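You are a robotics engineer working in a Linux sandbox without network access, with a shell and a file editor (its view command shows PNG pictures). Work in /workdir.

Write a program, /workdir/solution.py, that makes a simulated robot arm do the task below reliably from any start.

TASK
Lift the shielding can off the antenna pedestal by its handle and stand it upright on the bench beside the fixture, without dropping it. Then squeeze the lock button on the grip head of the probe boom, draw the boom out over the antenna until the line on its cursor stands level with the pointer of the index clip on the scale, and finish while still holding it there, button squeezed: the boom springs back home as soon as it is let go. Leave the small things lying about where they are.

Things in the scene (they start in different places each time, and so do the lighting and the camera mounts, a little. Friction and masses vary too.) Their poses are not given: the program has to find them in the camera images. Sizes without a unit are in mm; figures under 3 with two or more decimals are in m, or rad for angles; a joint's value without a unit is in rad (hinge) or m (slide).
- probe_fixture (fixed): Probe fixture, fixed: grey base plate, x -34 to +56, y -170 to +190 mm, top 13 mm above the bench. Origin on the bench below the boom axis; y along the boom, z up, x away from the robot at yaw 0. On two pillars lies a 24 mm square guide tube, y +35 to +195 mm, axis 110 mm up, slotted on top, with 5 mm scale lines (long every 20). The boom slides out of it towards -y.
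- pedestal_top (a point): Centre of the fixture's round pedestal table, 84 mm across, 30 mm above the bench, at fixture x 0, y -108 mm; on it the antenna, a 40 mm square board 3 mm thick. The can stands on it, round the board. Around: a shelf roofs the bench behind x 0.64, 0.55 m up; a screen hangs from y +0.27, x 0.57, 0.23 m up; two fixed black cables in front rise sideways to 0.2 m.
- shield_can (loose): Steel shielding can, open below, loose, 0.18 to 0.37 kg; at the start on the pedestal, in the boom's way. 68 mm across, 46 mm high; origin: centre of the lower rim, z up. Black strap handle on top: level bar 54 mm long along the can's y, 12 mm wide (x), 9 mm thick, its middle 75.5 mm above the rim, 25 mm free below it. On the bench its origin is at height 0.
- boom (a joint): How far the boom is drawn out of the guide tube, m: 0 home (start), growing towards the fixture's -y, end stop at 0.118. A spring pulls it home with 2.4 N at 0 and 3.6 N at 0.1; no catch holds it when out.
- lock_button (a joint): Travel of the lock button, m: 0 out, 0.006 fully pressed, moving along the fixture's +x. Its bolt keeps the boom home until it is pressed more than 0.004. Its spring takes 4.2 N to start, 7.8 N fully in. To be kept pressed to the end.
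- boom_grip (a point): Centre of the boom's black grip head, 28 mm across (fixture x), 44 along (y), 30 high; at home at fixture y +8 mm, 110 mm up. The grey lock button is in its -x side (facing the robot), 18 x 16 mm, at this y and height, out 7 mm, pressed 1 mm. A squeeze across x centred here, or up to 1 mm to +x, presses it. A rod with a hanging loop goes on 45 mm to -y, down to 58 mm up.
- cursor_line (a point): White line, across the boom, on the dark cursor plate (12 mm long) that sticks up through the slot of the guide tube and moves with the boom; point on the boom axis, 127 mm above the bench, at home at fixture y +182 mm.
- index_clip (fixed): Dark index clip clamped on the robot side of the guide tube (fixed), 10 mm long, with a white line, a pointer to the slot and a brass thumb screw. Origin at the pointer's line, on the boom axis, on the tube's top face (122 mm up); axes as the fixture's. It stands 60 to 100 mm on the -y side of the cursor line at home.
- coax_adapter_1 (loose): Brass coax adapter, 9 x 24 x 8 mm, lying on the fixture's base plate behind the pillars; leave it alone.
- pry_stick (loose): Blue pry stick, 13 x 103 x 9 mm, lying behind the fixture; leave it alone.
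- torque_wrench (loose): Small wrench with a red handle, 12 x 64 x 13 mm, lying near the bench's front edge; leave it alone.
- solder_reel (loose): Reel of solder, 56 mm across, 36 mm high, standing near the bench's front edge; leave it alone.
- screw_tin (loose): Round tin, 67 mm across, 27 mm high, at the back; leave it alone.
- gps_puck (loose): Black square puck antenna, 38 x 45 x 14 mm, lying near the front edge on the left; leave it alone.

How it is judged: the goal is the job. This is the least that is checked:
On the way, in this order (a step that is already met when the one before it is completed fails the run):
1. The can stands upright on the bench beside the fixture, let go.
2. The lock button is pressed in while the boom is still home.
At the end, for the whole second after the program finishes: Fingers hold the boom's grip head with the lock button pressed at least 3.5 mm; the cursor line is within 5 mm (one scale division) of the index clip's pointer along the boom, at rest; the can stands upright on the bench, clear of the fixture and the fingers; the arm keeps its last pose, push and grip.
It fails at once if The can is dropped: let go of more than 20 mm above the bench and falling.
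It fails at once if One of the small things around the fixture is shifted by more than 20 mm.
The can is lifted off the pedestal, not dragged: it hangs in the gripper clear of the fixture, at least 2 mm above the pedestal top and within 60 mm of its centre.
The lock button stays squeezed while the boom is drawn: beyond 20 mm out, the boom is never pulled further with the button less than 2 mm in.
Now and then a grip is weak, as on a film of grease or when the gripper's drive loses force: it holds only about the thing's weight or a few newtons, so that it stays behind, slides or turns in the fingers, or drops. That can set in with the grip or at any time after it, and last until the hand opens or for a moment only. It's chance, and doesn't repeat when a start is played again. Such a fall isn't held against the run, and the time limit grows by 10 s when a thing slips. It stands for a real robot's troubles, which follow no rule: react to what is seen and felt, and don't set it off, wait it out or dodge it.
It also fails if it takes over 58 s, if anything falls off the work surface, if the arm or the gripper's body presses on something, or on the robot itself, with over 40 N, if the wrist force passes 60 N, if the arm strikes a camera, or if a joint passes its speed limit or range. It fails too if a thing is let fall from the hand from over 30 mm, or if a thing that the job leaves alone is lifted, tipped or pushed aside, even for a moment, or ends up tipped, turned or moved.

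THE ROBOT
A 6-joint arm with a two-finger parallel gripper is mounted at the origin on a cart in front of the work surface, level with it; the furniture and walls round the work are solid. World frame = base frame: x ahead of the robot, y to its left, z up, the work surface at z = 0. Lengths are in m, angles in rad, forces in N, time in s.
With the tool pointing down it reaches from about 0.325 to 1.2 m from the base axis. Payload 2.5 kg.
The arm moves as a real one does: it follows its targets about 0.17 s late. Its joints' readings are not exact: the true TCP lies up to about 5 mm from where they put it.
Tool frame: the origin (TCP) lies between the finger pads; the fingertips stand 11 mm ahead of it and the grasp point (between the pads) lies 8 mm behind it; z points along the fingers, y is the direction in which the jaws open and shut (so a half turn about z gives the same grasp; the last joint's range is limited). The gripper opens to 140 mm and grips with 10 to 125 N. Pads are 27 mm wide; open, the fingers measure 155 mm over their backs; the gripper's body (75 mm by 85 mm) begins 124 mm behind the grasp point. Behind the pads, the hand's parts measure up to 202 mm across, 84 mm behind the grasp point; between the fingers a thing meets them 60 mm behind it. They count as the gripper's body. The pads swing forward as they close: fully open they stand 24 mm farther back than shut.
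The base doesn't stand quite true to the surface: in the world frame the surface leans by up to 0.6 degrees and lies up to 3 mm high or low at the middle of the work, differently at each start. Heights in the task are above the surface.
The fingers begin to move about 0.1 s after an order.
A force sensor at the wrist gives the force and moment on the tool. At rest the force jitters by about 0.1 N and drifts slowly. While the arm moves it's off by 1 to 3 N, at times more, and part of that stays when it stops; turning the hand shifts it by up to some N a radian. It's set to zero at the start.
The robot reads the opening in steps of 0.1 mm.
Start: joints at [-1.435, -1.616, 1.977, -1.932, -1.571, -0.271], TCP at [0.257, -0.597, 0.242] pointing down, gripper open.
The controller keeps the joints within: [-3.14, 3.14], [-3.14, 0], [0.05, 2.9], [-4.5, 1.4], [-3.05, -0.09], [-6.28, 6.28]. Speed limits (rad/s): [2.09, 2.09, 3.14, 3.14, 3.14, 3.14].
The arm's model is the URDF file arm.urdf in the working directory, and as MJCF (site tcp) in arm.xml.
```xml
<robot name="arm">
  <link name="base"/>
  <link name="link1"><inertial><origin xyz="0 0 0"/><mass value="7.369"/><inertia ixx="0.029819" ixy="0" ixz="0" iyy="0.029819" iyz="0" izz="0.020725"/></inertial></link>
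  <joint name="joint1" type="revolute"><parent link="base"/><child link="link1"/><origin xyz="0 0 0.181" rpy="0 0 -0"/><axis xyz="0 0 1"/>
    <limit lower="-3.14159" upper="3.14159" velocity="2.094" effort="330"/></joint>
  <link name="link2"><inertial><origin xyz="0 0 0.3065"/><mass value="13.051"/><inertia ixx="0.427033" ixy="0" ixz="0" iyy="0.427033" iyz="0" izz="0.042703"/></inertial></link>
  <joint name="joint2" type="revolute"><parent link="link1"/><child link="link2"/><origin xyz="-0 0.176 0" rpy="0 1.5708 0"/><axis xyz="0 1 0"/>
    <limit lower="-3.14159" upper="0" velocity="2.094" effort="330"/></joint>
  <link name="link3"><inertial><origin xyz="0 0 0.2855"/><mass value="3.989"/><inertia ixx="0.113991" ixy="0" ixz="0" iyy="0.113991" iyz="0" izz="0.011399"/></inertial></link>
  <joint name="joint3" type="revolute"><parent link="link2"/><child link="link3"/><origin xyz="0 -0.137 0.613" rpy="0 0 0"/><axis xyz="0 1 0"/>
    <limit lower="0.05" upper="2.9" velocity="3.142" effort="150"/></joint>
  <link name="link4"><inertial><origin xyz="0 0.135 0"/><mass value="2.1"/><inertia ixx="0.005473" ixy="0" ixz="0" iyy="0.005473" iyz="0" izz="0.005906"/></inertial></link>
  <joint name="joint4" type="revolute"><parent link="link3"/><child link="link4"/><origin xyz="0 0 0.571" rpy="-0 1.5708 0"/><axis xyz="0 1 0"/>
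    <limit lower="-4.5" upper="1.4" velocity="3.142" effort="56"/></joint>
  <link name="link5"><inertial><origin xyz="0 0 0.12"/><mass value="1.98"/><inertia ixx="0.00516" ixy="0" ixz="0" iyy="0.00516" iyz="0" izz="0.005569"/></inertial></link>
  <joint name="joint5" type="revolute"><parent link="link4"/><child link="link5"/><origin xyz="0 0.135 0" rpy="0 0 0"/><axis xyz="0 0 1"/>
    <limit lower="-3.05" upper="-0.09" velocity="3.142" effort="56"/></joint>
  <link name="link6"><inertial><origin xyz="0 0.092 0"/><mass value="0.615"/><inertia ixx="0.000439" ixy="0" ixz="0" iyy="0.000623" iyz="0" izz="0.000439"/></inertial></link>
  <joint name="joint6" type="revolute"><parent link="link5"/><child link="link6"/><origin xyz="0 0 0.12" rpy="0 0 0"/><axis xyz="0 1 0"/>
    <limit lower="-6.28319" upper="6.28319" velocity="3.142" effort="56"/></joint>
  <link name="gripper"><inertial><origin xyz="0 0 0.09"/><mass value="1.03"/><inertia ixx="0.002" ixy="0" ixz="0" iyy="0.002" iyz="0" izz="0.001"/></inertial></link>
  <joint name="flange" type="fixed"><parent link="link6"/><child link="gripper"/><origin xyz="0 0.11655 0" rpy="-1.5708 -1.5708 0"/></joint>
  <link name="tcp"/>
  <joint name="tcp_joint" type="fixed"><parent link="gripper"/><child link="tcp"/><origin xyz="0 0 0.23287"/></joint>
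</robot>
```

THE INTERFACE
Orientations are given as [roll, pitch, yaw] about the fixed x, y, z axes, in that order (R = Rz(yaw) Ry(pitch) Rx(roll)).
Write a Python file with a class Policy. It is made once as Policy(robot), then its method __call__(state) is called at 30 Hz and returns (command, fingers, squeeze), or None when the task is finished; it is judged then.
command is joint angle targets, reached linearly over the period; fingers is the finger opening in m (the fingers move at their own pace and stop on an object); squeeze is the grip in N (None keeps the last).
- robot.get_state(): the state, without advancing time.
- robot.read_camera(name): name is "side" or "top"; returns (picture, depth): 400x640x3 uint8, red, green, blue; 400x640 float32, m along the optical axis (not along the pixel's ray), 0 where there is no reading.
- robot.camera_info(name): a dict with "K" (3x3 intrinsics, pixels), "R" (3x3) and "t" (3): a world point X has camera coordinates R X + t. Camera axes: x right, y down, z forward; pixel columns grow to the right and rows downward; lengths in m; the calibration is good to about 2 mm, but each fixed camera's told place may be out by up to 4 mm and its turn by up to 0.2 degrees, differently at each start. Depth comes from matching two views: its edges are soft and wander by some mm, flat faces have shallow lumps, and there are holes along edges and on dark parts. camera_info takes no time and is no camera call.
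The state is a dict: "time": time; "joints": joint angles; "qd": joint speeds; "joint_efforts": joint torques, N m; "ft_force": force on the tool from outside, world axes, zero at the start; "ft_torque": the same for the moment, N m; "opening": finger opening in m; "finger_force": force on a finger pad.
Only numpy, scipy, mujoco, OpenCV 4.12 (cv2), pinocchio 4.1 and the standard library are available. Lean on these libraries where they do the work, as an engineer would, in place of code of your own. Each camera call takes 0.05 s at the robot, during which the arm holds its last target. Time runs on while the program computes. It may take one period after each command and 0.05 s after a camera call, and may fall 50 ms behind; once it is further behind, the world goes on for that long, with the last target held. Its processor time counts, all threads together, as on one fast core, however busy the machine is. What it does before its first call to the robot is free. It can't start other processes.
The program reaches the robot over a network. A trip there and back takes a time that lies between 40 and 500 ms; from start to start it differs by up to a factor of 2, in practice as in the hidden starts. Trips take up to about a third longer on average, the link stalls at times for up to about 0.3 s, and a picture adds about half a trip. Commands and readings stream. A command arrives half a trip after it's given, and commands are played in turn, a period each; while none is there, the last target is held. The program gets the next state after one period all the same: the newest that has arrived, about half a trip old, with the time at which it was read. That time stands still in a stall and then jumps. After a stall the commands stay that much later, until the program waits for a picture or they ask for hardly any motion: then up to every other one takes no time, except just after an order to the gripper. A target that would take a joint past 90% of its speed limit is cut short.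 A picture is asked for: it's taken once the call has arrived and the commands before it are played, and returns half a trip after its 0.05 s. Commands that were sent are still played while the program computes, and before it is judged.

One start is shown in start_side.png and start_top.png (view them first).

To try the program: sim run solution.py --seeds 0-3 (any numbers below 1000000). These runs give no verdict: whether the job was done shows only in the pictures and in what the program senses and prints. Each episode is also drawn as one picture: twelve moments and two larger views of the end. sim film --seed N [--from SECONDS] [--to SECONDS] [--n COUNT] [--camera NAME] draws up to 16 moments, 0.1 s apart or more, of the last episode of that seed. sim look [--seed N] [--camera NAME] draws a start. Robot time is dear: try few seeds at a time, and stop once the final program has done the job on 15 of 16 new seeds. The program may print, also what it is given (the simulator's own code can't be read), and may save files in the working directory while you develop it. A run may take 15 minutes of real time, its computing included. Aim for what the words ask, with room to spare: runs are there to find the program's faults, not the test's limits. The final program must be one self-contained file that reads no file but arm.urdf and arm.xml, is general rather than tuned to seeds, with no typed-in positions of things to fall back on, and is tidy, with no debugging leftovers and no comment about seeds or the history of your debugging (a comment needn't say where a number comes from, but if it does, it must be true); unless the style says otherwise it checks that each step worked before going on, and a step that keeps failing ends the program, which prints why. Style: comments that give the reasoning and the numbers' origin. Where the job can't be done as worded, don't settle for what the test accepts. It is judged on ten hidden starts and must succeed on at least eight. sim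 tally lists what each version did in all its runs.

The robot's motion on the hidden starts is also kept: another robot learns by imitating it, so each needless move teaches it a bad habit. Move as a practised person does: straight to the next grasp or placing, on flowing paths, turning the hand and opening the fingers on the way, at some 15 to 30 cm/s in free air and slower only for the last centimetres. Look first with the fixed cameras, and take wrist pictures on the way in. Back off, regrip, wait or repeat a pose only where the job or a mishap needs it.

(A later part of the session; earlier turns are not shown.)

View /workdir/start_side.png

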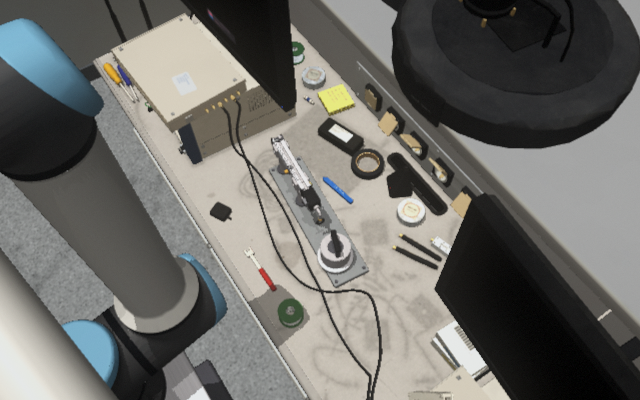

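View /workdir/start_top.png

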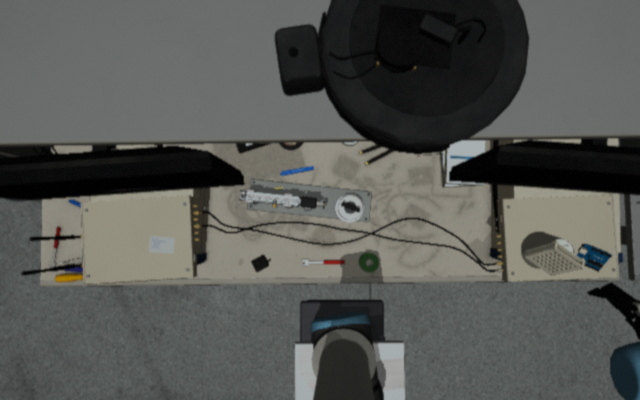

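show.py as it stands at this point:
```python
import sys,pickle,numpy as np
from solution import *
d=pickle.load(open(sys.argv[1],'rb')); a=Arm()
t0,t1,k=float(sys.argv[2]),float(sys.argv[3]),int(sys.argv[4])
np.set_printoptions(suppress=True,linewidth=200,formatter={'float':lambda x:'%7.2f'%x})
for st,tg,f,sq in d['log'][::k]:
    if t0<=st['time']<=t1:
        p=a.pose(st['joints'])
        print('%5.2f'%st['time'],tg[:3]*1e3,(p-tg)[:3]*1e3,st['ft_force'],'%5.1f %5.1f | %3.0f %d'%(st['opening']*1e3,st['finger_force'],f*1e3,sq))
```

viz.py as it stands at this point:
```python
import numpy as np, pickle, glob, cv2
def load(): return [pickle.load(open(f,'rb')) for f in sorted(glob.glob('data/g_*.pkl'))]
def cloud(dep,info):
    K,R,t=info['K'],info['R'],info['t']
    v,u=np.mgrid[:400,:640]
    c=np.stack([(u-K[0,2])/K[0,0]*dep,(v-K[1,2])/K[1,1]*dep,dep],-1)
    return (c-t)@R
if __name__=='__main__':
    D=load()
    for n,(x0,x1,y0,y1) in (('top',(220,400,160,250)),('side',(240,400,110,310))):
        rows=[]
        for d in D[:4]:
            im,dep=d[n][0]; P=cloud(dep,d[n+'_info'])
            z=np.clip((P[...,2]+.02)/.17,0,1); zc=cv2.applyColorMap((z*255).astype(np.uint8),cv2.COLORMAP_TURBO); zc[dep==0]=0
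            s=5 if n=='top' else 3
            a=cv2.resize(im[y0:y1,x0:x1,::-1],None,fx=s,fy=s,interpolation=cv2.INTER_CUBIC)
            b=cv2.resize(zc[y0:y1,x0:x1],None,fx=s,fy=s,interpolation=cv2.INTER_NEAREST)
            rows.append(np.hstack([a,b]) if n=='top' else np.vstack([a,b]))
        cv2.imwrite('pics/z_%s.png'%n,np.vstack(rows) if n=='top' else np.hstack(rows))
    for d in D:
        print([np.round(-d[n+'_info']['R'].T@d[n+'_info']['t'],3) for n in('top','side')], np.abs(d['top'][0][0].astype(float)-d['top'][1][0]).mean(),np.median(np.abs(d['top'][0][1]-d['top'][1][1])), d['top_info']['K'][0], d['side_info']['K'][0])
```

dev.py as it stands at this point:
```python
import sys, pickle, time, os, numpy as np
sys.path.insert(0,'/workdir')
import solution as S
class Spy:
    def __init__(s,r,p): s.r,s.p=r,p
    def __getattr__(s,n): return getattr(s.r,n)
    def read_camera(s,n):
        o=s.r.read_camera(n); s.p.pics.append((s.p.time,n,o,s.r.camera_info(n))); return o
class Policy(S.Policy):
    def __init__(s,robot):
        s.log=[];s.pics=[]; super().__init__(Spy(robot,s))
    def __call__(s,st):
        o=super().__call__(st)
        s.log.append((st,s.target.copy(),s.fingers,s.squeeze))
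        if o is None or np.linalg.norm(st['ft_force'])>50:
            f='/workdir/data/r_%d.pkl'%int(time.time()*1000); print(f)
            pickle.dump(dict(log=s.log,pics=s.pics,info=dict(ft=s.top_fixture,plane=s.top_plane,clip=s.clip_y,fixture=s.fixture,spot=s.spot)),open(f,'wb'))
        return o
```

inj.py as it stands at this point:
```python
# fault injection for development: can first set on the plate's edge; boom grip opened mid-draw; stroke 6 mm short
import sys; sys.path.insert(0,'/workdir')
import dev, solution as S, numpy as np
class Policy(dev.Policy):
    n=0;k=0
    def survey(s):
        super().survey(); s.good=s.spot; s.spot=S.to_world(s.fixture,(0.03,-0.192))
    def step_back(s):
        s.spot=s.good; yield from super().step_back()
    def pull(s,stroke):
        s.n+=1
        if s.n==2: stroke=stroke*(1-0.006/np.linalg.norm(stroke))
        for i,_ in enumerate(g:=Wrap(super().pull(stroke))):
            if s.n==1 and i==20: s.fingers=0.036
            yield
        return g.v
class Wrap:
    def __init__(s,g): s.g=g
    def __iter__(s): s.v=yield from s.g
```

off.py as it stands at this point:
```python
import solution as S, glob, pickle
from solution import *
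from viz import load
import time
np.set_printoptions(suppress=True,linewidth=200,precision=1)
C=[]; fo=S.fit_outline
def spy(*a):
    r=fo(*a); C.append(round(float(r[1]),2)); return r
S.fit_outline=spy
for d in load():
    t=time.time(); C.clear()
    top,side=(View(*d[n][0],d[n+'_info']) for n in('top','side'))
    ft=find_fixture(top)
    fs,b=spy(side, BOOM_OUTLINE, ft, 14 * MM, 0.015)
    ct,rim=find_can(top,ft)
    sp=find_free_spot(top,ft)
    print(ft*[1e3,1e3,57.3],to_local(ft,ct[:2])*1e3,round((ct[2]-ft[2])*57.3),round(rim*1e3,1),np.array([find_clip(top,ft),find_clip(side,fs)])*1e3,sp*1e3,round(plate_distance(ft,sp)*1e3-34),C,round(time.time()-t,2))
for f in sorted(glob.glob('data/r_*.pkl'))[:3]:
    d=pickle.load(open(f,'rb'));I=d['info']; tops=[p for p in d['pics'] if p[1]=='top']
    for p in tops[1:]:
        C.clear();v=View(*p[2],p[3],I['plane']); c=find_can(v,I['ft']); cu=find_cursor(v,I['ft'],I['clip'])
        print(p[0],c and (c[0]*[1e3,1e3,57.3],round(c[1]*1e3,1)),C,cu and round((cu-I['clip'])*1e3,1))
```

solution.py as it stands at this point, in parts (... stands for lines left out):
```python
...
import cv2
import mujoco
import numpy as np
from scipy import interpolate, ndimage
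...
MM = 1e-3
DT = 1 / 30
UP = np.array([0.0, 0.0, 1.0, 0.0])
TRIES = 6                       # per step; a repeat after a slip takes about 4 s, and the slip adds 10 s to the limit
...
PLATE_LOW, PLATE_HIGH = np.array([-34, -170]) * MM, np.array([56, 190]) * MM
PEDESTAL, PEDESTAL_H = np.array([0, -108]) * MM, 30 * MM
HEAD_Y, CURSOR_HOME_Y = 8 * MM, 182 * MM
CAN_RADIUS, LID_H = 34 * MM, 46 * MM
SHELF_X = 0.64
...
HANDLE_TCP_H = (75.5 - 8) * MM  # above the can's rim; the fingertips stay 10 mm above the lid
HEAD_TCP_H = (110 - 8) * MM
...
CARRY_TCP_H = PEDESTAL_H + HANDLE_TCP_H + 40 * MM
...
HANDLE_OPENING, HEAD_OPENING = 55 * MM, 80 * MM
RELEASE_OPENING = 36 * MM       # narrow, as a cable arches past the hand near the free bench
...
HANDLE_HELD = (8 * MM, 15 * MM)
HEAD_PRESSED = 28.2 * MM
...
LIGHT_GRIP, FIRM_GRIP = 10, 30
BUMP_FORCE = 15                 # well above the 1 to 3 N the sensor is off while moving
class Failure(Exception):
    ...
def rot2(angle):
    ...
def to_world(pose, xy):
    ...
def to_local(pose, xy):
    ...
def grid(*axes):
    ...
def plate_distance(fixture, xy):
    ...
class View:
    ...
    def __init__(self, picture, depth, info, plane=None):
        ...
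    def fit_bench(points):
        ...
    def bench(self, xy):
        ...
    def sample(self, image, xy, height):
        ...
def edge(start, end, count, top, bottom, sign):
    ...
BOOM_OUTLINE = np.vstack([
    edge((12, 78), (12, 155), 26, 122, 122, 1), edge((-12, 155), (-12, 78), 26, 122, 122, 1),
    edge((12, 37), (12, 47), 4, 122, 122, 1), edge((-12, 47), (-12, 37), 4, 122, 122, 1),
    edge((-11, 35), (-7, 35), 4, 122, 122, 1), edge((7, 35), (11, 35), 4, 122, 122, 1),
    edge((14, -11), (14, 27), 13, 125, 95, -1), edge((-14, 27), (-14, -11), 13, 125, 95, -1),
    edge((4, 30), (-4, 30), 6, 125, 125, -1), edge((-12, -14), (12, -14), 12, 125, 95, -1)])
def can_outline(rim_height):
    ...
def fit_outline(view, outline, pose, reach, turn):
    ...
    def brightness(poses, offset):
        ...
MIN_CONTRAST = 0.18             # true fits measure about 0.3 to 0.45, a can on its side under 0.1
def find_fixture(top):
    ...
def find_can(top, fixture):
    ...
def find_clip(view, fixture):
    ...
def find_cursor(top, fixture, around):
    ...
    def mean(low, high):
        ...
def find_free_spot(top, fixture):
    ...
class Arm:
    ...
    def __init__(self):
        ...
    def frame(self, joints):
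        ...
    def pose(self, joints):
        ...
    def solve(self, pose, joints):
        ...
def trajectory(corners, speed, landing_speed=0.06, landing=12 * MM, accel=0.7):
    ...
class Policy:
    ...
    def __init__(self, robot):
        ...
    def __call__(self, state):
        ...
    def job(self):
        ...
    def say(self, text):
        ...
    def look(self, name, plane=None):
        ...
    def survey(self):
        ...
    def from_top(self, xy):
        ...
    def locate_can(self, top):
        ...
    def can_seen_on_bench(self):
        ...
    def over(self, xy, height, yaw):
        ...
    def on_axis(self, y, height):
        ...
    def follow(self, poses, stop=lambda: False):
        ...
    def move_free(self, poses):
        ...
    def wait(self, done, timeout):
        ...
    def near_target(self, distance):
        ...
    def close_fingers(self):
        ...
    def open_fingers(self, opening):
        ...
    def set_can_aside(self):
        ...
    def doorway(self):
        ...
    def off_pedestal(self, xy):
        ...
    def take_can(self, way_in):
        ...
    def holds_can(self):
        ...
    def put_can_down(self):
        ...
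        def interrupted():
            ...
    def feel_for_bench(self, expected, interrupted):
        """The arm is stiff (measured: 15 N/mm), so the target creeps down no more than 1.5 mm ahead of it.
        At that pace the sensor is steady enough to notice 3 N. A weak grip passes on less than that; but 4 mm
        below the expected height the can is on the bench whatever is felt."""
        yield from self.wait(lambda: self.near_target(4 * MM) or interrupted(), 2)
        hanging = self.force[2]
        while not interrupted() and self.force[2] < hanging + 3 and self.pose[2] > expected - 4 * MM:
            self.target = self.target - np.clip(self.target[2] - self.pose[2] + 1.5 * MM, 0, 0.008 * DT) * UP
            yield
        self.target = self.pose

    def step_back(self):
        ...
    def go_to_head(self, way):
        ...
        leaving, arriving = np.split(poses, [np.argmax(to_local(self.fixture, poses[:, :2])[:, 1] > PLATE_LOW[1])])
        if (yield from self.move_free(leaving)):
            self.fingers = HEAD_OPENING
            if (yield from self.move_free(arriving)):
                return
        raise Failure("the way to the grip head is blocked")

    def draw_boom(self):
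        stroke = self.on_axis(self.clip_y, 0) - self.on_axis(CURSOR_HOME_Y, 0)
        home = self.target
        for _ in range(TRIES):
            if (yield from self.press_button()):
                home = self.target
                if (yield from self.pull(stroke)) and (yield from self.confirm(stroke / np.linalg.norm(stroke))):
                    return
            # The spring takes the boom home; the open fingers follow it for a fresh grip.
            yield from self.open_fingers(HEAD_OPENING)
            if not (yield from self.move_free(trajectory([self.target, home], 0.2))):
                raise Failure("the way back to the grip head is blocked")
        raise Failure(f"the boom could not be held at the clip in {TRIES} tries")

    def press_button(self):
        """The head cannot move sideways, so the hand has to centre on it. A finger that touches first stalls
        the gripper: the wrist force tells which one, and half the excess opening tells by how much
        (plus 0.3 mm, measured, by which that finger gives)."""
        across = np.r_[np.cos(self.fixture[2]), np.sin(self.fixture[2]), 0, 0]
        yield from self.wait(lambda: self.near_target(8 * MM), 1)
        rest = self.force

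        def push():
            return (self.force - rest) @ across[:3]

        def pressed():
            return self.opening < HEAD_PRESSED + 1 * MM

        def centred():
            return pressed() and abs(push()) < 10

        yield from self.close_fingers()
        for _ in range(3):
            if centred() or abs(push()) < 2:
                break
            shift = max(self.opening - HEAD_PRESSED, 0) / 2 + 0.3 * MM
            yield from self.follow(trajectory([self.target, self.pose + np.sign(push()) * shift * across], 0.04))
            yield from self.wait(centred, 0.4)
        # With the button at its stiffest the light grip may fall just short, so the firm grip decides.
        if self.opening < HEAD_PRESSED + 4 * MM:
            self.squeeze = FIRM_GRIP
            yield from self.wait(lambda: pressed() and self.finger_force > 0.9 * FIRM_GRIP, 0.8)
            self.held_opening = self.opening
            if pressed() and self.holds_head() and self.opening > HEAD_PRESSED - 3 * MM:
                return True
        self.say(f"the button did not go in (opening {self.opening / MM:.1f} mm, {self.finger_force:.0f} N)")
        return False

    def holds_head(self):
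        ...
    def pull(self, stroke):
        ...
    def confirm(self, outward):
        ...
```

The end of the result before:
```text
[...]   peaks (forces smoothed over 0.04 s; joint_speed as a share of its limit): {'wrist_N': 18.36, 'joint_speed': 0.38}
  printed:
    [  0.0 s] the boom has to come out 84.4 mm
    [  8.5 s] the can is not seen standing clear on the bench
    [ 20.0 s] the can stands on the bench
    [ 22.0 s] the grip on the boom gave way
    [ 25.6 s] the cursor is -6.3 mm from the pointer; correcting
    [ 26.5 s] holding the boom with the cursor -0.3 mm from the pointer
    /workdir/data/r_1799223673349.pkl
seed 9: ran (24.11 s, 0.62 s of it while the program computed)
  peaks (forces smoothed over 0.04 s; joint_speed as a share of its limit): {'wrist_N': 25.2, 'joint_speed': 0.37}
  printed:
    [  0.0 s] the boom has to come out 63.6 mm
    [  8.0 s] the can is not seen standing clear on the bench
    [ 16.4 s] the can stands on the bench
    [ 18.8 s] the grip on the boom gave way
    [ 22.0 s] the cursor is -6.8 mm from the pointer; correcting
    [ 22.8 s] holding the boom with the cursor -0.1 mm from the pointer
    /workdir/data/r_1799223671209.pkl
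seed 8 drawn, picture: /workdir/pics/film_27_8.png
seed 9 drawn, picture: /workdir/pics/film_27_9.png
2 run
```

```bash
cd /workdir; python show.py data/r_1799223671209.pkl 16.3 23 2; python show.py data/r_1799223673349.pkl 5.5 19 5; sim film --seed 9 --from 18.4 --to 21.4 --n 16 --camera top
```

View /workdir/pics/film_27_8.png

```text
16.31 [ 575.64   74.70   98.10] [   1.86  -25.78    0.17] [  -0.26    0.68    0.03]  80.0   0.0 |  80 10
16.38 [ 575.61   75.09   98.10] [   1.31  -18.31    0.10] [  -0.02    0.92   -0.32]  80.0   0.0 |  80 10
16.83 [ 575.61   75.09   98.10] [   0.01   -0.23   -0.00] [  -0.11   -0.36   -0.18]  80.0   0.0 |   0 10
16.91 [ 575.61   75.09   98.10] [   0.01   -0.10    0.01] [  -0.24   -0.38   -0.34]  80.0   0.0 |   0 10
16.98 [ 575.61   75.09   98.10] [   0.01   -0.03    0.00] [  -0.10   -0.52   -0.16]  80.0   0.0 |   0 10
17.03 [ 575.61   75.09   98.10] [   0.00   -0.03    0.01] [   0.04   -0.20   -0.40]  70.1   0.0 |   0 10
17.09 [ 575.61   75.09   98.10] [   0.00   -0.01    0.00] [  -0.17   -0.53   -0.15]  55.6   0.0 |   0 10
17.09 [ 575.61   75.09   98.10] [   0.00   -0.01    0.00] [  -0.17   -0.53   -0.15]  55.6   0.0 |   0 10
17.23 [ 575.61   75.09   98.10] [  -0.82   -0.04   -0.21] [ -18.18   -1.35   15.87]  32.7   8.9 |   0 10
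17.30 [ 575.61   75.09   98.10] [  -0.91   -0.05   -0.20] [ -17.90   -1.67   16.03]  32.4   8.9 |   0 10
17.37 [ 575.61   75.09   98.10] [  -0.95   -0.03   -0.21] [ -17.79   -1.67   15.84]  32.3   8.9 |   0 10
17.43 [ 575.54   75.08   98.10] [  -0.86   -0.04   -0.20] [ -18.03   -1.62   15.81]  32.3   8.9 |   0 10
17.50 [ 574.68   75.03   98.04] [  -0.02    0.01   -0.15] [ -17.81   -1.78   15.85]  32.3   8.9 |   0 10
17.57 [ 573.36   74.96   97.96] [   1.29    0.09   -0.07] [ -17.83   -1.65   15.77]  32.3   8.9 |   0 10
17.63 [ 572.42   74.90   97.90] [   2.16    0.12   -0.00] [ -17.57   -1.62   16.15]  32.2   8.9 |   0 10
17.70 [ 572.31   74.89   97.89] [   1.88    0.06    0.02] [ -17.53   -1.69   17.05]  31.4   8.9 |   0 10
17.77 [ 572.31   74.89   97.89] [   1.15    0.00    0.06] [ -17.69   -1.75   18.66]  30.1   8.9 |   0 10
17.83 [ 572.31   74.89   97.89] [   0.23   -0.02   -0.06] [ -14.91   -1.89   16.46]  28.2  10.2 |   0 10
17.90 [ 572.31   74.89   97.89] [   0.04   -0.03    0.01] [  -6.92   -1.32    6.90]  28.2  11.6 |   0 30
17.97 [ 572.36   74.82   97.94] [   0.12    0.05    0.10] [  -1.98   -0.23    6.82]  27.1  32.9 |   0 30
18.03 [ 572.48   73.81   97.99] [  -0.03    1.05    0.05] [  -0.33   -0.08    3.18]  27.1  32.5 |   0 30
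18.11 [ 572.70   70.67   98.02] [  -0.26    4.19    0.02] [   0.36    0.18    2.84]  27.1  32.5 |   0 30
18.17 [ 573.05   65.26   98.05] [  -0.61    9.53    0.00] [   0.15    1.91    2.72]  27.1  32.5 |   0 30
18.23 [ 573.47   58.75   98.06] [  -1.01   15.59   -0.02] [   0.34    4.13    2.75]  27.1  32.6 |   0 30
18.30 [ 573.90   52.09   98.08] [  -1.31   20.39   -0.02] [   0.47    4.67    2.48]  27.0  32.5 |   0 30
18.37 [ 574.34   45.44   98.09] [  -1.51   23.51   -0.02] [  -0.02    4.42    2.75]  27.1  32.5 |   0 30
18.43 [ 574.77   38.79   98.11] [  -1.63   25.21   -0.04] [  -0.78    4.03    3.35]  27.1  32.5 |   0 30
18.51 [ 575.20   32.21   98.13] [  -1.62   25.20   -0.03] [  -1.44    4.40    3.80]  27.1  32.5 |   0 30
18.57 [ 575.58   26.48   98.15] [  -1.63   25.42   -0.02] [  -1.40    3.95    3.92]  27.1  32.6 |   0 30
18.63 [ 575.86   22.09   98.16] [  -1.51   23.31   -0.03] [  -1.73    3.29    4.00]  27.1  32.6 |  36 30
18.70 [ 576.09   18.65   98.18] [  -1.30   20.26   -0.02] [  -1.46    3.27    4.69]  27.1  32.6 |  36 30
18.77 [ 576.30   15.36   98.19] [  -1.13   17.47   -0.02] [  -2.17    2.81    4.75]  27.1  32.6 |  36 30
18.83 [ 575.16   27.64   97.94] [   0.00    0.00    0.00] [  -6.35    2.75    0.46]  33.0   3.1 |  80 30
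18.90 [ 575.16   27.64   97.94] [   0.03   -4.35   -0.20] [  -5.80    3.46    1.70]  36.0   2.7 |  80 30
18.97 [ 575.16   27.64   97.94] [   0.25   -7.67   -0.20] [  -5.57   -1.02    1.36]  36.0   2.7 |  80 30
19.03 [ 575.16   27.64   97.94] [   0.06   -5.81   -0.28] [   0.21   -0.73   -0.92]  42.0   0.0 |  80 30
19.10 [ 575.16   27.64   97.94] [   0.21   -3.24   -0.06] [  -0.36   -0.21    0.13]  58.4   0.0 |  80 30
19.16 [ 575.14   28.03   97.94] [   0.18   -2.15    0.01] [  -0.50   -0.28   -0.04]  72.9   0.0 |  80 30
19.23 [ 575.02   29.97   97.94] [   0.21   -3.08    0.02] [  -0.24   -0.29   -0.02]  79.9   0.0 |  80 30
19.31 [ 574.74   34.63   97.93] [   0.45   -7.25    0.01] [   0.19   -0.46    0.05]  80.0   0.0 |  80 30
19.37 [ 574.28   42.23   97.92] [   0.88  -14.43    0.02] [  -0.04   -0.74   -0.13]  80.0   0.0 |  80 30
19.44 [ 573.75   51.05   97.91] [   1.34  -21.70    0.03] [  -0.14   -0.75   -0.26]  80.0   0.0 |  80 30
19.51 [ 573.29   58.64   97.91] [   1.62  -26.06    0.03] [   0.30   -0.88   -0.06]  80.0   0.0 |  80 30
19.57 [ 572.97   63.98   97.90] [   1.69  -26.77    0.03] [  -0.17   -1.48   -0.10]  80.0   0.0 |  80 30
19.62 [ 572.72   68.13   97.90] [   1.60  -25.01    0.03] [  -0.88   -0.59   -0.16]  80.0   0.0 |  80 30
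19.70 [ 572.50   71.78   97.89] [   1.34  -20.60    0.02] [   0.01    0.08   -0.42]  80.0   0.0 |  80 30
19.77 [ 572.36   74.09   97.89] [   1.07  -16.54    0.01] [  -0.01   -0.04    0.22]  80.0   0.0 |  80 30
19.84 [ 572.31   74.86   97.89] [   0.73  -11.35    0.02] [   0.19    0.35   -0.16]  80.0   0.0 |  80 30
19.90 [ 572.31   74.89   97.89] [   0.49   -7.56    0.00] [  -0.01   -0.13   -0.28]  80.0   0.0 |   0 10
19.97 [ 572.31   74.89   97.89] [   0.28   -4.22    0.02] [  -0.40    0.22   -0.02]  80.0   0.0 |   0 10
20.03 [ 572.31   74.89   97.89] [   0.13   -2.13    0.00] [  -0.04    0.10   -0.24]  80.0   0.0 |   0 10
20.10 [ 572.31   74.89   97.89] [   0.06   -1.00    0.00] [  -0.31   -0.16   -0.46]  74.1   0.0 |   0 10
20.18 [ 572.31   74.89   97.89] [   0.02   -0.42    0.01] [   0.12   -0.14   -0.26]  55.6   0.0 |   0 10
20.23 [ 572.31   74.89   97.89] [  -0.00   -0.21   -0.01] [  -2.62   -0.11    3.76]  41.1   2.3 |   0 10
20.30 [ 572.31   74.89   97.89] [  -0.14   -0.04    0.00] [   0.00    2.08    0.91]  28.2   9.9 |   0 10
20.37 [ 572.31   74.89   97.89] [  -0.08    0.08    0.02] [  -2.11    1.53    2.91]  28.2  10.7 |   0 10
20.44 [ 572.31   74.89   97.89] [  -0.09    0.10    0.01] [  -2.11    1.96    3.01]  28.2  10.7 |   0 30
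20.50 [ 572.36   74.82   97.94] [   0.09    0.21    0.11] [  -0.01    2.00    5.05]  26.9  35.4 |   0 30
20.57 [ 572.46   73.81   97.99] [  -0.03    1.20    0.05] [   0.35    2.15    2.47]  26.9  34.9 |   0 30
20.63 [ 572.69   70.67   98.01] [  -0.26    4.35    0.02] [   0.23    1.96    2.58]  26.9  35.0 |   0 30
20.70 [ 573.05   65.26   98.03] [  -0.61    9.63   -0.01] [   0.46    3.37    2.32]  26.9  35.0 |   0 30
20.77 [ 573.48   58.75   98.05] [  -0.99   15.50   -0.01] [   0.52    4.77    1.87]  26.9  34.9 |   0 30
20.83 [ 573.92   52.09   98.07] [  -1.32   20.44   -0.03] [   0.30    5.15    1.83]  26.9  34.9 |   0 30
20.86 [ 574.35   45.44   98.09] [  -1.68   25.97   -0.04] [   0.23    5.46    2.08]  26.9  35.0 |   0 30
20.86 [ 574.78   38.83   98.10] [  -2.10   32.57   -0.05] [   0.23    5.46    2.08]  26.9  35.0 |   0 30
21.03 [ 575.16   32.99   98.12] [  -1.66   25.91   -0.03] [  -1.18    3.07    3.33]  26.9  35.2 |   0 30
21.11 [ 575.45   28.47   98.13] [  -1.71   26.35   -0.04] [  -0.92    4.54    3.06]  26.9  35.1 |   0 30
21.16 [ 575.68   24.98   98.14] [  -1.74   26.76   -0.04] [  -1.17    4.35    3.10]  26.9  35.2 |   0 30
21.23 [ 575.89   21.68   98.15] [  -1.62   24.98   -0.04] [  -1.47    3.92    2.73]  26.9  35.2 |   0 30
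21.29 [ 576.07   19.01   98.16] [  -1.42   22.02   -0.02] [  -1.98    3.51    3.48]  26.9  35.3 |   0 30
21.37 [ 576.16   17.63   98.18] [  -1.13   17.43   -0.02] [  -2.46    3.06    4.04]  26.9  35.3 |   0 30
21.43 [ 576.18   17.39   98.19] [  -0.85   13.12   -0.01] [  -2.25    3.21    4.29]  26.9  35.3 |   0 30
21.50 [ 576.18   17.39   98.19] [  -0.60    9.19   -0.01] [  -2.25    3.38    4.12]  26.9  35.3 |   0 30
21.57 [ 576.17   17.39   98.20] [  -0.38    5.83   -0.00] [  -1.92    2.94    3.84]  26.9  35.3 |   0 30
21.63 [ 576.17   17.39   98.20] [  -0.21    3.28    0.00] [  -1.89    3.08    3.73]  26.9  35.3 |   0 30
21.71 [ 576.16   17.39   98.20] [  -0.11    1.60    0.00] [  -1.40    3.31    3.45]  26.9  35.2 |   0 30
21.77 [ 576.16   17.39   98.21] [  -0.06    0.93    0.02] [  -1.06    3.35    3.20]  26.9  35.2 |   0 30
21.84 [ 576.16   17.39   98.21] [  -0.03    0.52    0.00] [  -0.70    3.32    2.88]  26.9  35.2 |   0 30
22.02 [ 576.15   17.47   98.22] [  -0.02    0.19    0.01] [  -0.38    3.59    2.27]  26.9  35.1 |   0 30
22.09 [ 576.08   18.42   98.22] [   0.04   -0.77    0.00] [  -0.36    3.62    2.18]  26.9  35.1 |   0 30
22.15 [ 575.93   20.64   98.21] [   0.19   -3.00    0.00] [  -0.40    3.59    1.98]  26.9  35.1 |   0 30
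22.23 [ 575.78   22.96   98.21] [   0.33   -5.16    0.01] [   0.05    2.49    1.39]  26.9  35.1 |   0 30
22.29 [ 575.72   24.06   98.22] [   0.37   -5.67    0.02] [  -0.30    2.02    1.47]  26.9  35.1 |   0 30
22.36 [ 575.70   24.18   98.21] [   0.29   -4.45    0.00] [   0.17    2.20    1.66]  26.9  35.0 |   0 30
22.43 [ 575.71   24.18   98.21] [   0.16   -2.54    0.00] [   0.54    2.55    1.29]  26.9  35.0 |   0 30
22.49 [ 575.70   24.18   98.21] [   0.08   -1.38    0.00] [   0.62    2.65    1.08]  26.9  35.0 |   0 30
22.56 [ 575.70   24.18   98.21] [   0.03   -0.57   -0.00] [   0.68    2.81    0.88]  26.9  35.0 |   0 30
22.77 [ 575.70   24.18   98.21] [  -0.01    0.11    0.00] [   0.60    2.41    1.20]  26.9  35.0 |   0 30
 5.61 [ 596.65  -67.46  118.50] [ -16.81   39.68   21.80] [  -0.18   -0.29   -1.84]  11.2  14.7 |   0 10
 5.77 [ 599.15  -73.32   96.44] [  -9.61   23.15   38.94] [  -0.02   -0.23   -1.75]  11.2  14.7 |   0 10
 5.93 [ 599.52  -74.19   88.54] [  -3.35    8.29   28.39] [   0.28   -0.61   -2.08]  11.2  14.7 |   0 10
 6.10 [ 599.66  -74.51   83.55] [  -1.22    2.32   14.48] [  -0.44   -0.14   -2.87]  11.2  14.7 |   0 10
 6.26 [ 599.75  -74.70   78.56] [  -0.61    0.88   10.75] [  -0.15    0.41   -2.25]  11.2  14.7 |   0 10
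 6.43 [ 599.78  -74.78   83.70] [  -0.05    0.19    0.00] [  -1.52   -2.13   11.83]  11.2  16.0 |  36 10
 6.60 [ 599.78  -74.78   83.70] [   1.43   -0.81   -3.74] [   1.51   -5.19   19.14]  11.2  17.1 |  36 10
 6.77 [ 599.78  -74.78   84.12] [   0.11   -0.06   -2.57] [  -0.07    0.42    0.14]  33.5   0.0 |  36 10
 6.93 [ 599.41  -74.23   94.17] [   0.43   -0.58  -10.76] [   0.19    0.36   -0.20]  35.9   0.0 |  36 10
 7.10 [ 595.29  -68.07  115.08] [   4.37   -6.63  -29.97] [  -0.25    0.70   -0.75]  35.9   0.0 |  36 10
 7.27 [ 585.26  -53.01  121.47] [  13.51  -20.45  -25.04] [   0.33   -0.40   -1.38]  36.0   0.0 |  80 10
 7.44 [ 570.78  -25.03  115.05] [  23.49  -41.20   -0.78] [  -0.25   -0.41    0.43]  36.0   0.0 |  80 10
 7.60 [ 564.14   10.22  109.06] [  20.38  -61.04   10.24] [   0.08   -0.50    1.04]  58.3   0.0 |  80 10
 7.76 [ 561.71   46.73  106.94] [  10.77  -71.47    8.05] [  -0.41    0.68    0.40]  80.0   0.0 |  80 10
 7.93 [ 559.34   82.60  106.20] [   5.96  -71.54    3.38] [  -0.35   -0.40   -0.32]  80.0   0.0 |  80 10
 8.09 [ 557.72  107.23  105.99] [   4.60  -61.91    1.30] [  -0.14    0.73   -0.24]  80.0   0.0 |  80 10
 8.28 [ 556.98  118.44  105.96] [   2.66  -35.42    0.34] [  -0.06    1.29    0.08]  80.0   0.0 |  80 10
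 8.43 [ 556.69  122.73  105.95] [   1.31  -17.76    0.09] [  -0.15    1.28    0.04]  80.0   0.0 |  80 10
 8.90 [ 556.69  122.70  108.29] [   0.00   -0.11   -2.34] [  -0.12    0.67   -0.08]  80.0   0.0 |  80 10
 9.07 [ 556.96  118.62  124.29] [  -0.36    4.10  -17.45] [  -0.03    0.39   -0.41]  80.0   0.0 |  80 10
 9.23 [ 558.18  100.20  140.95] [  -1.57   20.74  -25.08] [  -0.43    1.00   -1.05]  80.0   0.0 |  80 10
 9.40 [ 560.13   66.56  145.53] [  -2.41   43.23  -12.99] [   0.43    1.27    0.41]  80.0   0.0 |  80 10
 9.55 [ 554.30   39.28  148.23] [   5.16   47.55   -5.94] [  -0.84    1.19    0.66]  80.0   0.0 |  80 10
 9.73 [ 531.41   19.99  160.64] [  27.24   35.85  -14.82] [   0.40    0.07    0.12]  80.0   0.0 |  80 10
 9.90 [ 496.82   10.04  179.99] [  50.63   23.93  -28.08] [   1.27   -0.32   -0.44]  80.0   0.0 |  80 10
10.07 [ 468.05    7.34  196.25] [  51.50    9.57  -28.64] [  -0.36   -0.25   -0.27]  80.0   0.0 |  80 10
10.23 [ 455.54    7.05  203.35] [  33.72    2.52  -18.35] [  -0.34   -0.17    0.37]  80.0   0.0 |  80 10
10.40 [ 454.32    7.04  204.04] [  11.62    0.34   -6.06] [  -0.91    0.90    0.44]  80.0   0.0 |  80 10
10.86 [ 458.11    7.02  201.90] [  -3.70    0.02    2.11] [  -0.11    0.12   -0.01]  80.0   0.0 |  55 10
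11.02 [ 476.73    6.47  191.54] [ -20.97    0.57   11.74] [  -0.50    0.73    0.33]  55.2   0.0 |  55 10
11.02 [ 512.25    2.81  172.79] [ -56.49    4.24   30.49] [  -0.50    0.73    0.33]  55.2   0.0 |  55 10
11.37 [ 553.84   -9.15  153.83] [ -81.99   15.82   40.43] [  -1.47    0.20    0.55]  55.0   0.0 |  55 10
11.53 [ 580.29  -29.16  146.60] [ -88.68   34.17   37.64] [  -0.41    0.52    0.31]  55.0   0.0 |  55 10
11.69 [ 593.95  -53.65  144.11] [ -65.43   51.72   22.07] [  -0.15    0.33   -0.41]  55.0   0.0 |  55 10
11.86 [ 602.61  -71.40  126.93] [ -39.67   54.61   25.08] [   0.83    0.65   -0.73]  55.0   0.0 |  55 10
12.03 [ 606.41  -79.18   99.59] [ -22.12   40.83   47.23] [   0.43    0.15    0.18]  55.0   0.0 |  55 10
12.19 [ 606.98  -80.36   85.04] [  -9.92   20.44   52.92] [  -0.11   -0.29    0.85]  55.0   0.0 |  55 10
12.37 [ 607.05  -80.50   77.86] [  -2.75    6.17   36.81] [   0.02   -0.23    0.19]  55.0   0.0 |  55 10
12.53 [ 607.05  -80.50   77.37] [  -0.76    1.48   17.29] [  -0.14    0.09   -0.56]  55.0   0.0 |  55 10
12.69 [ 607.05  -80.50   77.37] [  -0.22    0.29    5.31] [  -0.19    0.42   -0.40]  55.0   0.0 |   0 10
12.86 [ 607.05  -80.50   77.37] [  -0.11    0.07    0.84] [   0.04    0.08   -0.09]  55.0   0.0 |   0 10
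13.03 [ 607.05  -80.50   77.37] [  -0.04    0.02    0.10] [   0.06    0.26    0.01]  26.5   0.0 |   0 10
13.19 [ 607.05  -80.50   77.48] [   0.08   -0.07    0.01] [  -0.34    0.23    1.59]  11.4  12.8 |   0 10
13.36 [ 607.05  -80.51   84.37] [   0.09   -0.06   -6.89] [  -0.39    0.22    1.73]  11.4  12.8 |   0 10
13.53 [ 606.98  -80.70  108.73] [  -0.06    0.22  -30.80] [  -0.05   -0.20   -2.35]  11.4  11.9 |   0 10
13.69 [ 606.65  -81.57  132.25] [  -0.05    1.22  -46.31] [  -0.16    0.68   -3.94]  11.4  11.5 |   0 10
13.86 [ 603.84  -89.00  140.47] [   2.97    8.29  -32.35] [  -0.20    0.17   -1.77]  11.4  11.5 |   0 10
14.02 [ 599.42 -100.69  138.27] [   7.25   18.68   -9.74] [  -0.03    1.13   -1.23]  11.4  11.5 |   0 10
14.19 [ 596.96 -107.18  117.14] [   6.70   17.51   21.50] [  -0.02    0.52   -1.55]  11.4  11.5 |   0 10
14.36 [ 596.22 -109.12   95.50] [   3.74    9.31   40.34] [  -0.28    0.87   -0.80]  11.4  11.5 |   0 10
14.53 [ 596.22 -109.12   95.50] [   1.21    2.85   21.33] [   0.13    0.42   -2.40]  11.4  11.5 |   0 10
14.69 [ 596.22 -109.12   95.50] [  -0.22    0.70    4.08] [  -0.19   -0.16   -3.44]  11.4  11.5 |   0 10
14.86 [ 596.22 -109.12   95.23] [  -0.26    0.21    0.62] [  -0.29    0.21   -2.66]  11.4  11.5 |   0 10
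15.03 [ 596.22 -109.12   93.90] [  -0.19    0.10    1.42] [  -0.15    0.34   -2.33]  11.4  11.5 |   0 10
15.19 [ 596.22 -109.12   92.92] [  -0.18    0.09    1.50] [  -0.26    0.43   -2.55]  11.4  11.5 |   0 10
15.36 [ 596.22 -109.12   91.83] [  -0.19    0.10    1.50] [  -0.15    0.34   -2.47]  11.4  11.5 |   0 10
15.53 [ 596.22 -109.12   90.75] [  -0.19    0.09    1.50] [  -0.37    0.40   -2.00]  11.4  11.5 |   0 10
15.69 [ 596.22 -109.12   89.69] [  -0.19    0.08    1.50] [  -0.04    0.05   -2.66]  11.4  11.5 |   0 10
15.87 [ 596.22 -109.12   88.55] [  -0.19    0.09    1.49] [  -0.12    0.19   -2.30]  11.4  11.5 |   0 10
16.02 [ 596.22 -109.12   87.53] [  -0.19    0.10    1.50] [  -0.08    0.36   -2.43]  11.4  11.5 |   0 10
16.19 [ 596.22 -109.12   86.46] [  -0.19    0.10    1.50] [   0.04    0.23   -2.75]  11.4  11.5 |   0 10
16.36 [ 596.22 -109.12   85.38] [  -0.19    0.10    1.50] [  -0.04    0.21   -2.35]  11.4  11.5 |   0 10
16.52 [ 596.22 -109.12   84.31] [  -0.20    0.09    1.50] [  -0.33    0.59   -2.45]  11.4  11.5 |   0 10
16.69 [ 596.22 -109.12   83.25] [  -0.20    0.09    1.50] [  -0.10    0.42   -2.33]  11.4  11.5 |   0 10
16.86 [ 596.22 -109.12   82.16] [  -0.19    0.09    1.50] [  -0.17    0.32   -2.47]  11.4  11.5 |   0 10
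17.02 [ 596.22 -109.12   81.09] [  -0.19    0.09    1.50] [  -0.26    0.09   -2.31]  11.4  11.5 |   0 10
17.20 [ 596.22 -109.12   79.96] [  -0.19    0.10    1.50] [  -0.04    0.47   -2.43]  11.4  11.5 |   0 10
17.37 [ 596.22 -109.12   78.89] [  -0.19    0.09    1.48] [  -0.04    0.45   -2.51]  11.4  11.5 |   0 10
17.52 [ 596.22 -109.12   77.86] [  -0.19    0.09    1.50] [  -0.08    0.18   -2.57]  11.4  11.5 |   0 10
17.60 [ 596.22 -109.12   77.39] [  -0.19    0.09    1.50] [  -0.35    0.23   -2.41]  11.4  11.5 |   0 10
17.87 [ 596.22 -109.12   76.32] [  -0.14    0.07    1.24] [  -0.69    0.86   -1.01]  11.4  11.7 |   0 10
18.02 [ 596.19 -109.08   77.42] [   0.13   -0.04   -0.14] [  -0.71    1.65    4.28]  11.4  12.4 |  36 10
18.20 [ 596.19 -109.08   77.52] [   0.09   -0.05   -0.39] [  -0.37    0.39    0.02]  25.4   0.0 |  36 10
18.36 [ 596.04 -108.67   84.40] [   0.16   -0.42   -7.02] [  -0.24    0.20   -0.27]  35.9   0.0 |  36 10
18.52 [ 593.65 -101.91  104.83] [   2.37   -6.98  -25.14] [  -0.48    0.19   -0.74]  35.9   0.0 |  36 10
18.69 [ 586.61  -81.99  117.19] [   8.49  -24.25  -24.52] [   0.32   -0.29   -0.50]  36.0   0.0 |  36 10
18.86 [ 575.54  -49.30  116.39] [  15.73  -45.11   -6.82] [   0.36   -0.78    0.81]  36.0   0.0 |  80 10
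picture: /workdir/pics/part_1_9.png
```

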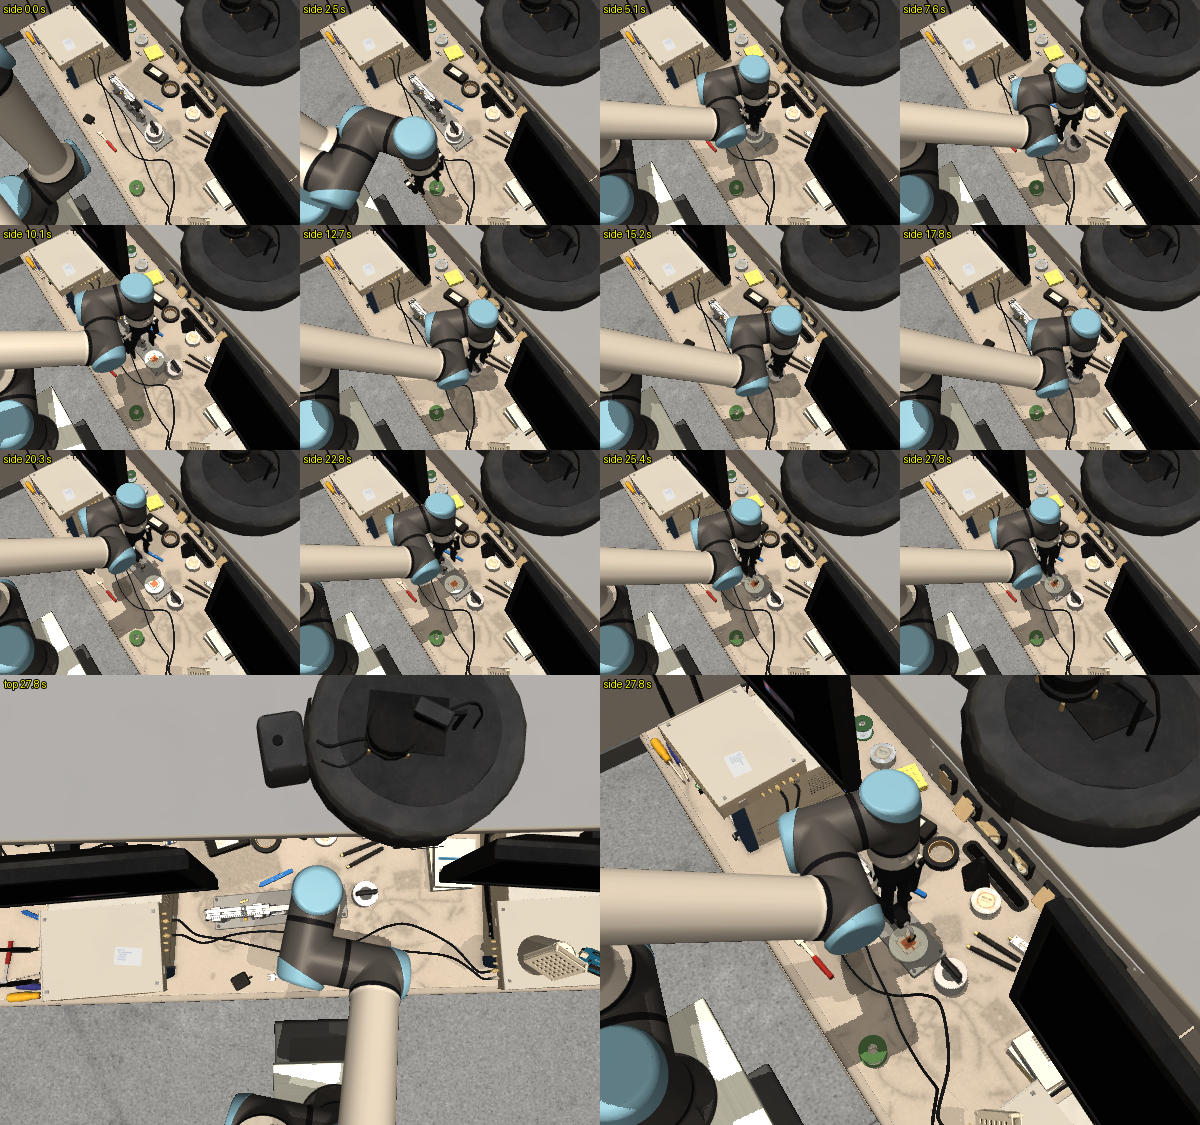

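```bash
cd /workdir; python - <<'E'
s=open('solution.py').read()
def rep(a,b):
    global s
    assert s.count(a)==1,a
    s=s.replace(a,b)
def between(a,b,new):
    global s
    i=s.index(a); j=s.index(b,i); s=s[:i]+new+s[j:]
between("    def draw_boom","    def press_button",'''    def draw_boom(self):
        outward = self.on_axis(0, 0) - self.on_axis(1, 0)
        outward /= np.linalg.norm(outward)
        home, out = self.target, 0.0
        for attempt in range(TRIES):
            if attempt:
                out = yield from self.return_to_head(home, outward)
            if (yield from self.press_button()):
                home = self.target - out * outward                      # now centred on the head
                stroke = CURSOR_HOME_Y - self.clip_y - out
                if (yield from self.pull(stroke * outward)) and (yield from self.confirm(outward)):
                    return
        raise Failure(f"the boom could not be held at the clip in {TRIES} tries")

    def return_to_head(self, home, outward):
        """Lets the boom spring back and follows it for a fresh grip; returns how far out it came to rest.
        With the button out it stops short of home (measured: by 12.5 mm), so the camera has to tell."""
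        yield from self.open_fingers(HEAD_OPENING)
        guess = np.clip((self.target - home) @ outward, 0, 12.5 * MM)
        if (yield from self.move_free(trajectory([self.target, home + guess * outward], 0.2))):
            cursor_y = find_cursor(self.look("top", self.top_plane), self.top_fixture, CURSOR_HOME_Y - 20 * MM)
            # At home the cursor is at the tube's very end and does not show as a band.
            out = 0.0 if cursor_y is None or cursor_y > CURSOR_HOME_Y - 3 * MM else CURSOR_HOME_Y - cursor_y
            if (yield from self.move_free(trajectory([self.target, home + out * outward], 0.1))):
                return out
        raise Failure("the way back to the grip head is blocked")

''')
rep("no more than 1.5 mm ahead","no more than 1.8 mm ahead")
rep("self.pose[2] + 1.5 * MM, 0, 0.008 * DT)","self.pose[2] + 1.8 * MM, 0, 0.008 * DT)")
open('solution.py','w').write(s)
E
cat > off2.py <<'E'
import glob,pickle
from solution import *
from viz import load
r=[]
for d in load():
    top=View(*d['top'][0],d['top_info']); c=find_cursor(top,find_fixture(top),.162); r.append(c and round(c*1e3,1))
print(r); r=[]
for f in sorted(glob.glob('data/r_*.pkl')):
    d=pickle.load(open(f,'rb'));I=d['info']
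    print([(round(p[0],1),(lambda c:c and round(float(c)*1e3,1))(find_cursor(View(*p[2],p[3],I['plane']),I['ft'],.162))) for p in d['pics'][2:] if p[1]=='top'])
E
python off2.py
cat > inj.py <<'E'
# fault injection for development: boom grip opened mid-draw
import sys; sys.path.insert(0,'/workdir')
import dev, solution as S, numpy as np
class Policy(dev.Policy):
    n=0
    def pull(s,stroke):
        s.n+=1
        for i,_ in enumerate(g:=Wrap(super().pull(stroke))):
            if s.n==1 and i==28: s.fingers=0.036
            yield
        return g.v
    def return_to_head(s,*a):
        o=yield from super().return_to_head(*a); print('out',o); return o
class Wrap:
    def __init__(s,g): s.g=g
    def __iter__(s): s.v=yield from s.g
E
sim run inj.py --seeds 10-11 | tee out.txt
```

```text
[None, np.float64(181.5), None, None, None, None, np.float64(181.5), None, np.float64(181.5), None, None, np.float64(182.7)]
[(11.3, None), (17.5, None)]
[(11.7, None), (18.1, None)]
[(21.4, 181.7), (33.6, None)]
[(9.0, None), (11.7, None)]
[(8.9, None), (11.8, None)]
[(9.1, 181.5), (11.3, None)]
[(6.1, None), (9.9, None), (16.5, None), (19.2, None)]
[(8.0, None), (9.9, None), (16.4, None), (21.9, None), (22.6, None)]
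[(8.5, 181.5), (10.4, 181.7), (20.0, 181.7), (25.5, None), (26.2, None)]
seed 10: ran (16.11 s, 0.37 s of it while the program computed)
  peaks (forces smoothed over 0.04 s; joint_speed as a share of its limit): {'wrist_N': 14.22, 'joint_speed': 0.38}
  printed:
    [  0.0 s] the boom has to come out 94.6 mm
    [  9.0 s] the can stands on the bench
    [ 10.9 s] the grip on the boom gave way
    out 0.012049999999999977
    [ 14.8 s] holding the boom with the cursor -0.1 mm from the pointer
    /workdir/data/r_1799223763156.pkl
seed 11: ran (16.89 s, 0.28 s of it while the program computed)
  peaks (forces smoothed over 0.04 s; joint_speed as a share of its limit): {'wrist_N': 11.94, 'joint_speed': 0.4}
  printed:
    [  0.0 s] the boom has to come out 86.6 mm
    [  9.3 s] the can stands on the bench
    [ 11.5 s] the grip on the boom gave way
    out 0.013549999999999979
    [ 15.5 s] holding the boom with the cursor -0.6 mm from the pointer
    /workdir/data/r_1799223763166.pkl
seed 10 drawn, picture: /workdir/pics/film_29_10.png
seed 11 drawn, picture: /workdir/pics/film_29_11.png
2 run
```

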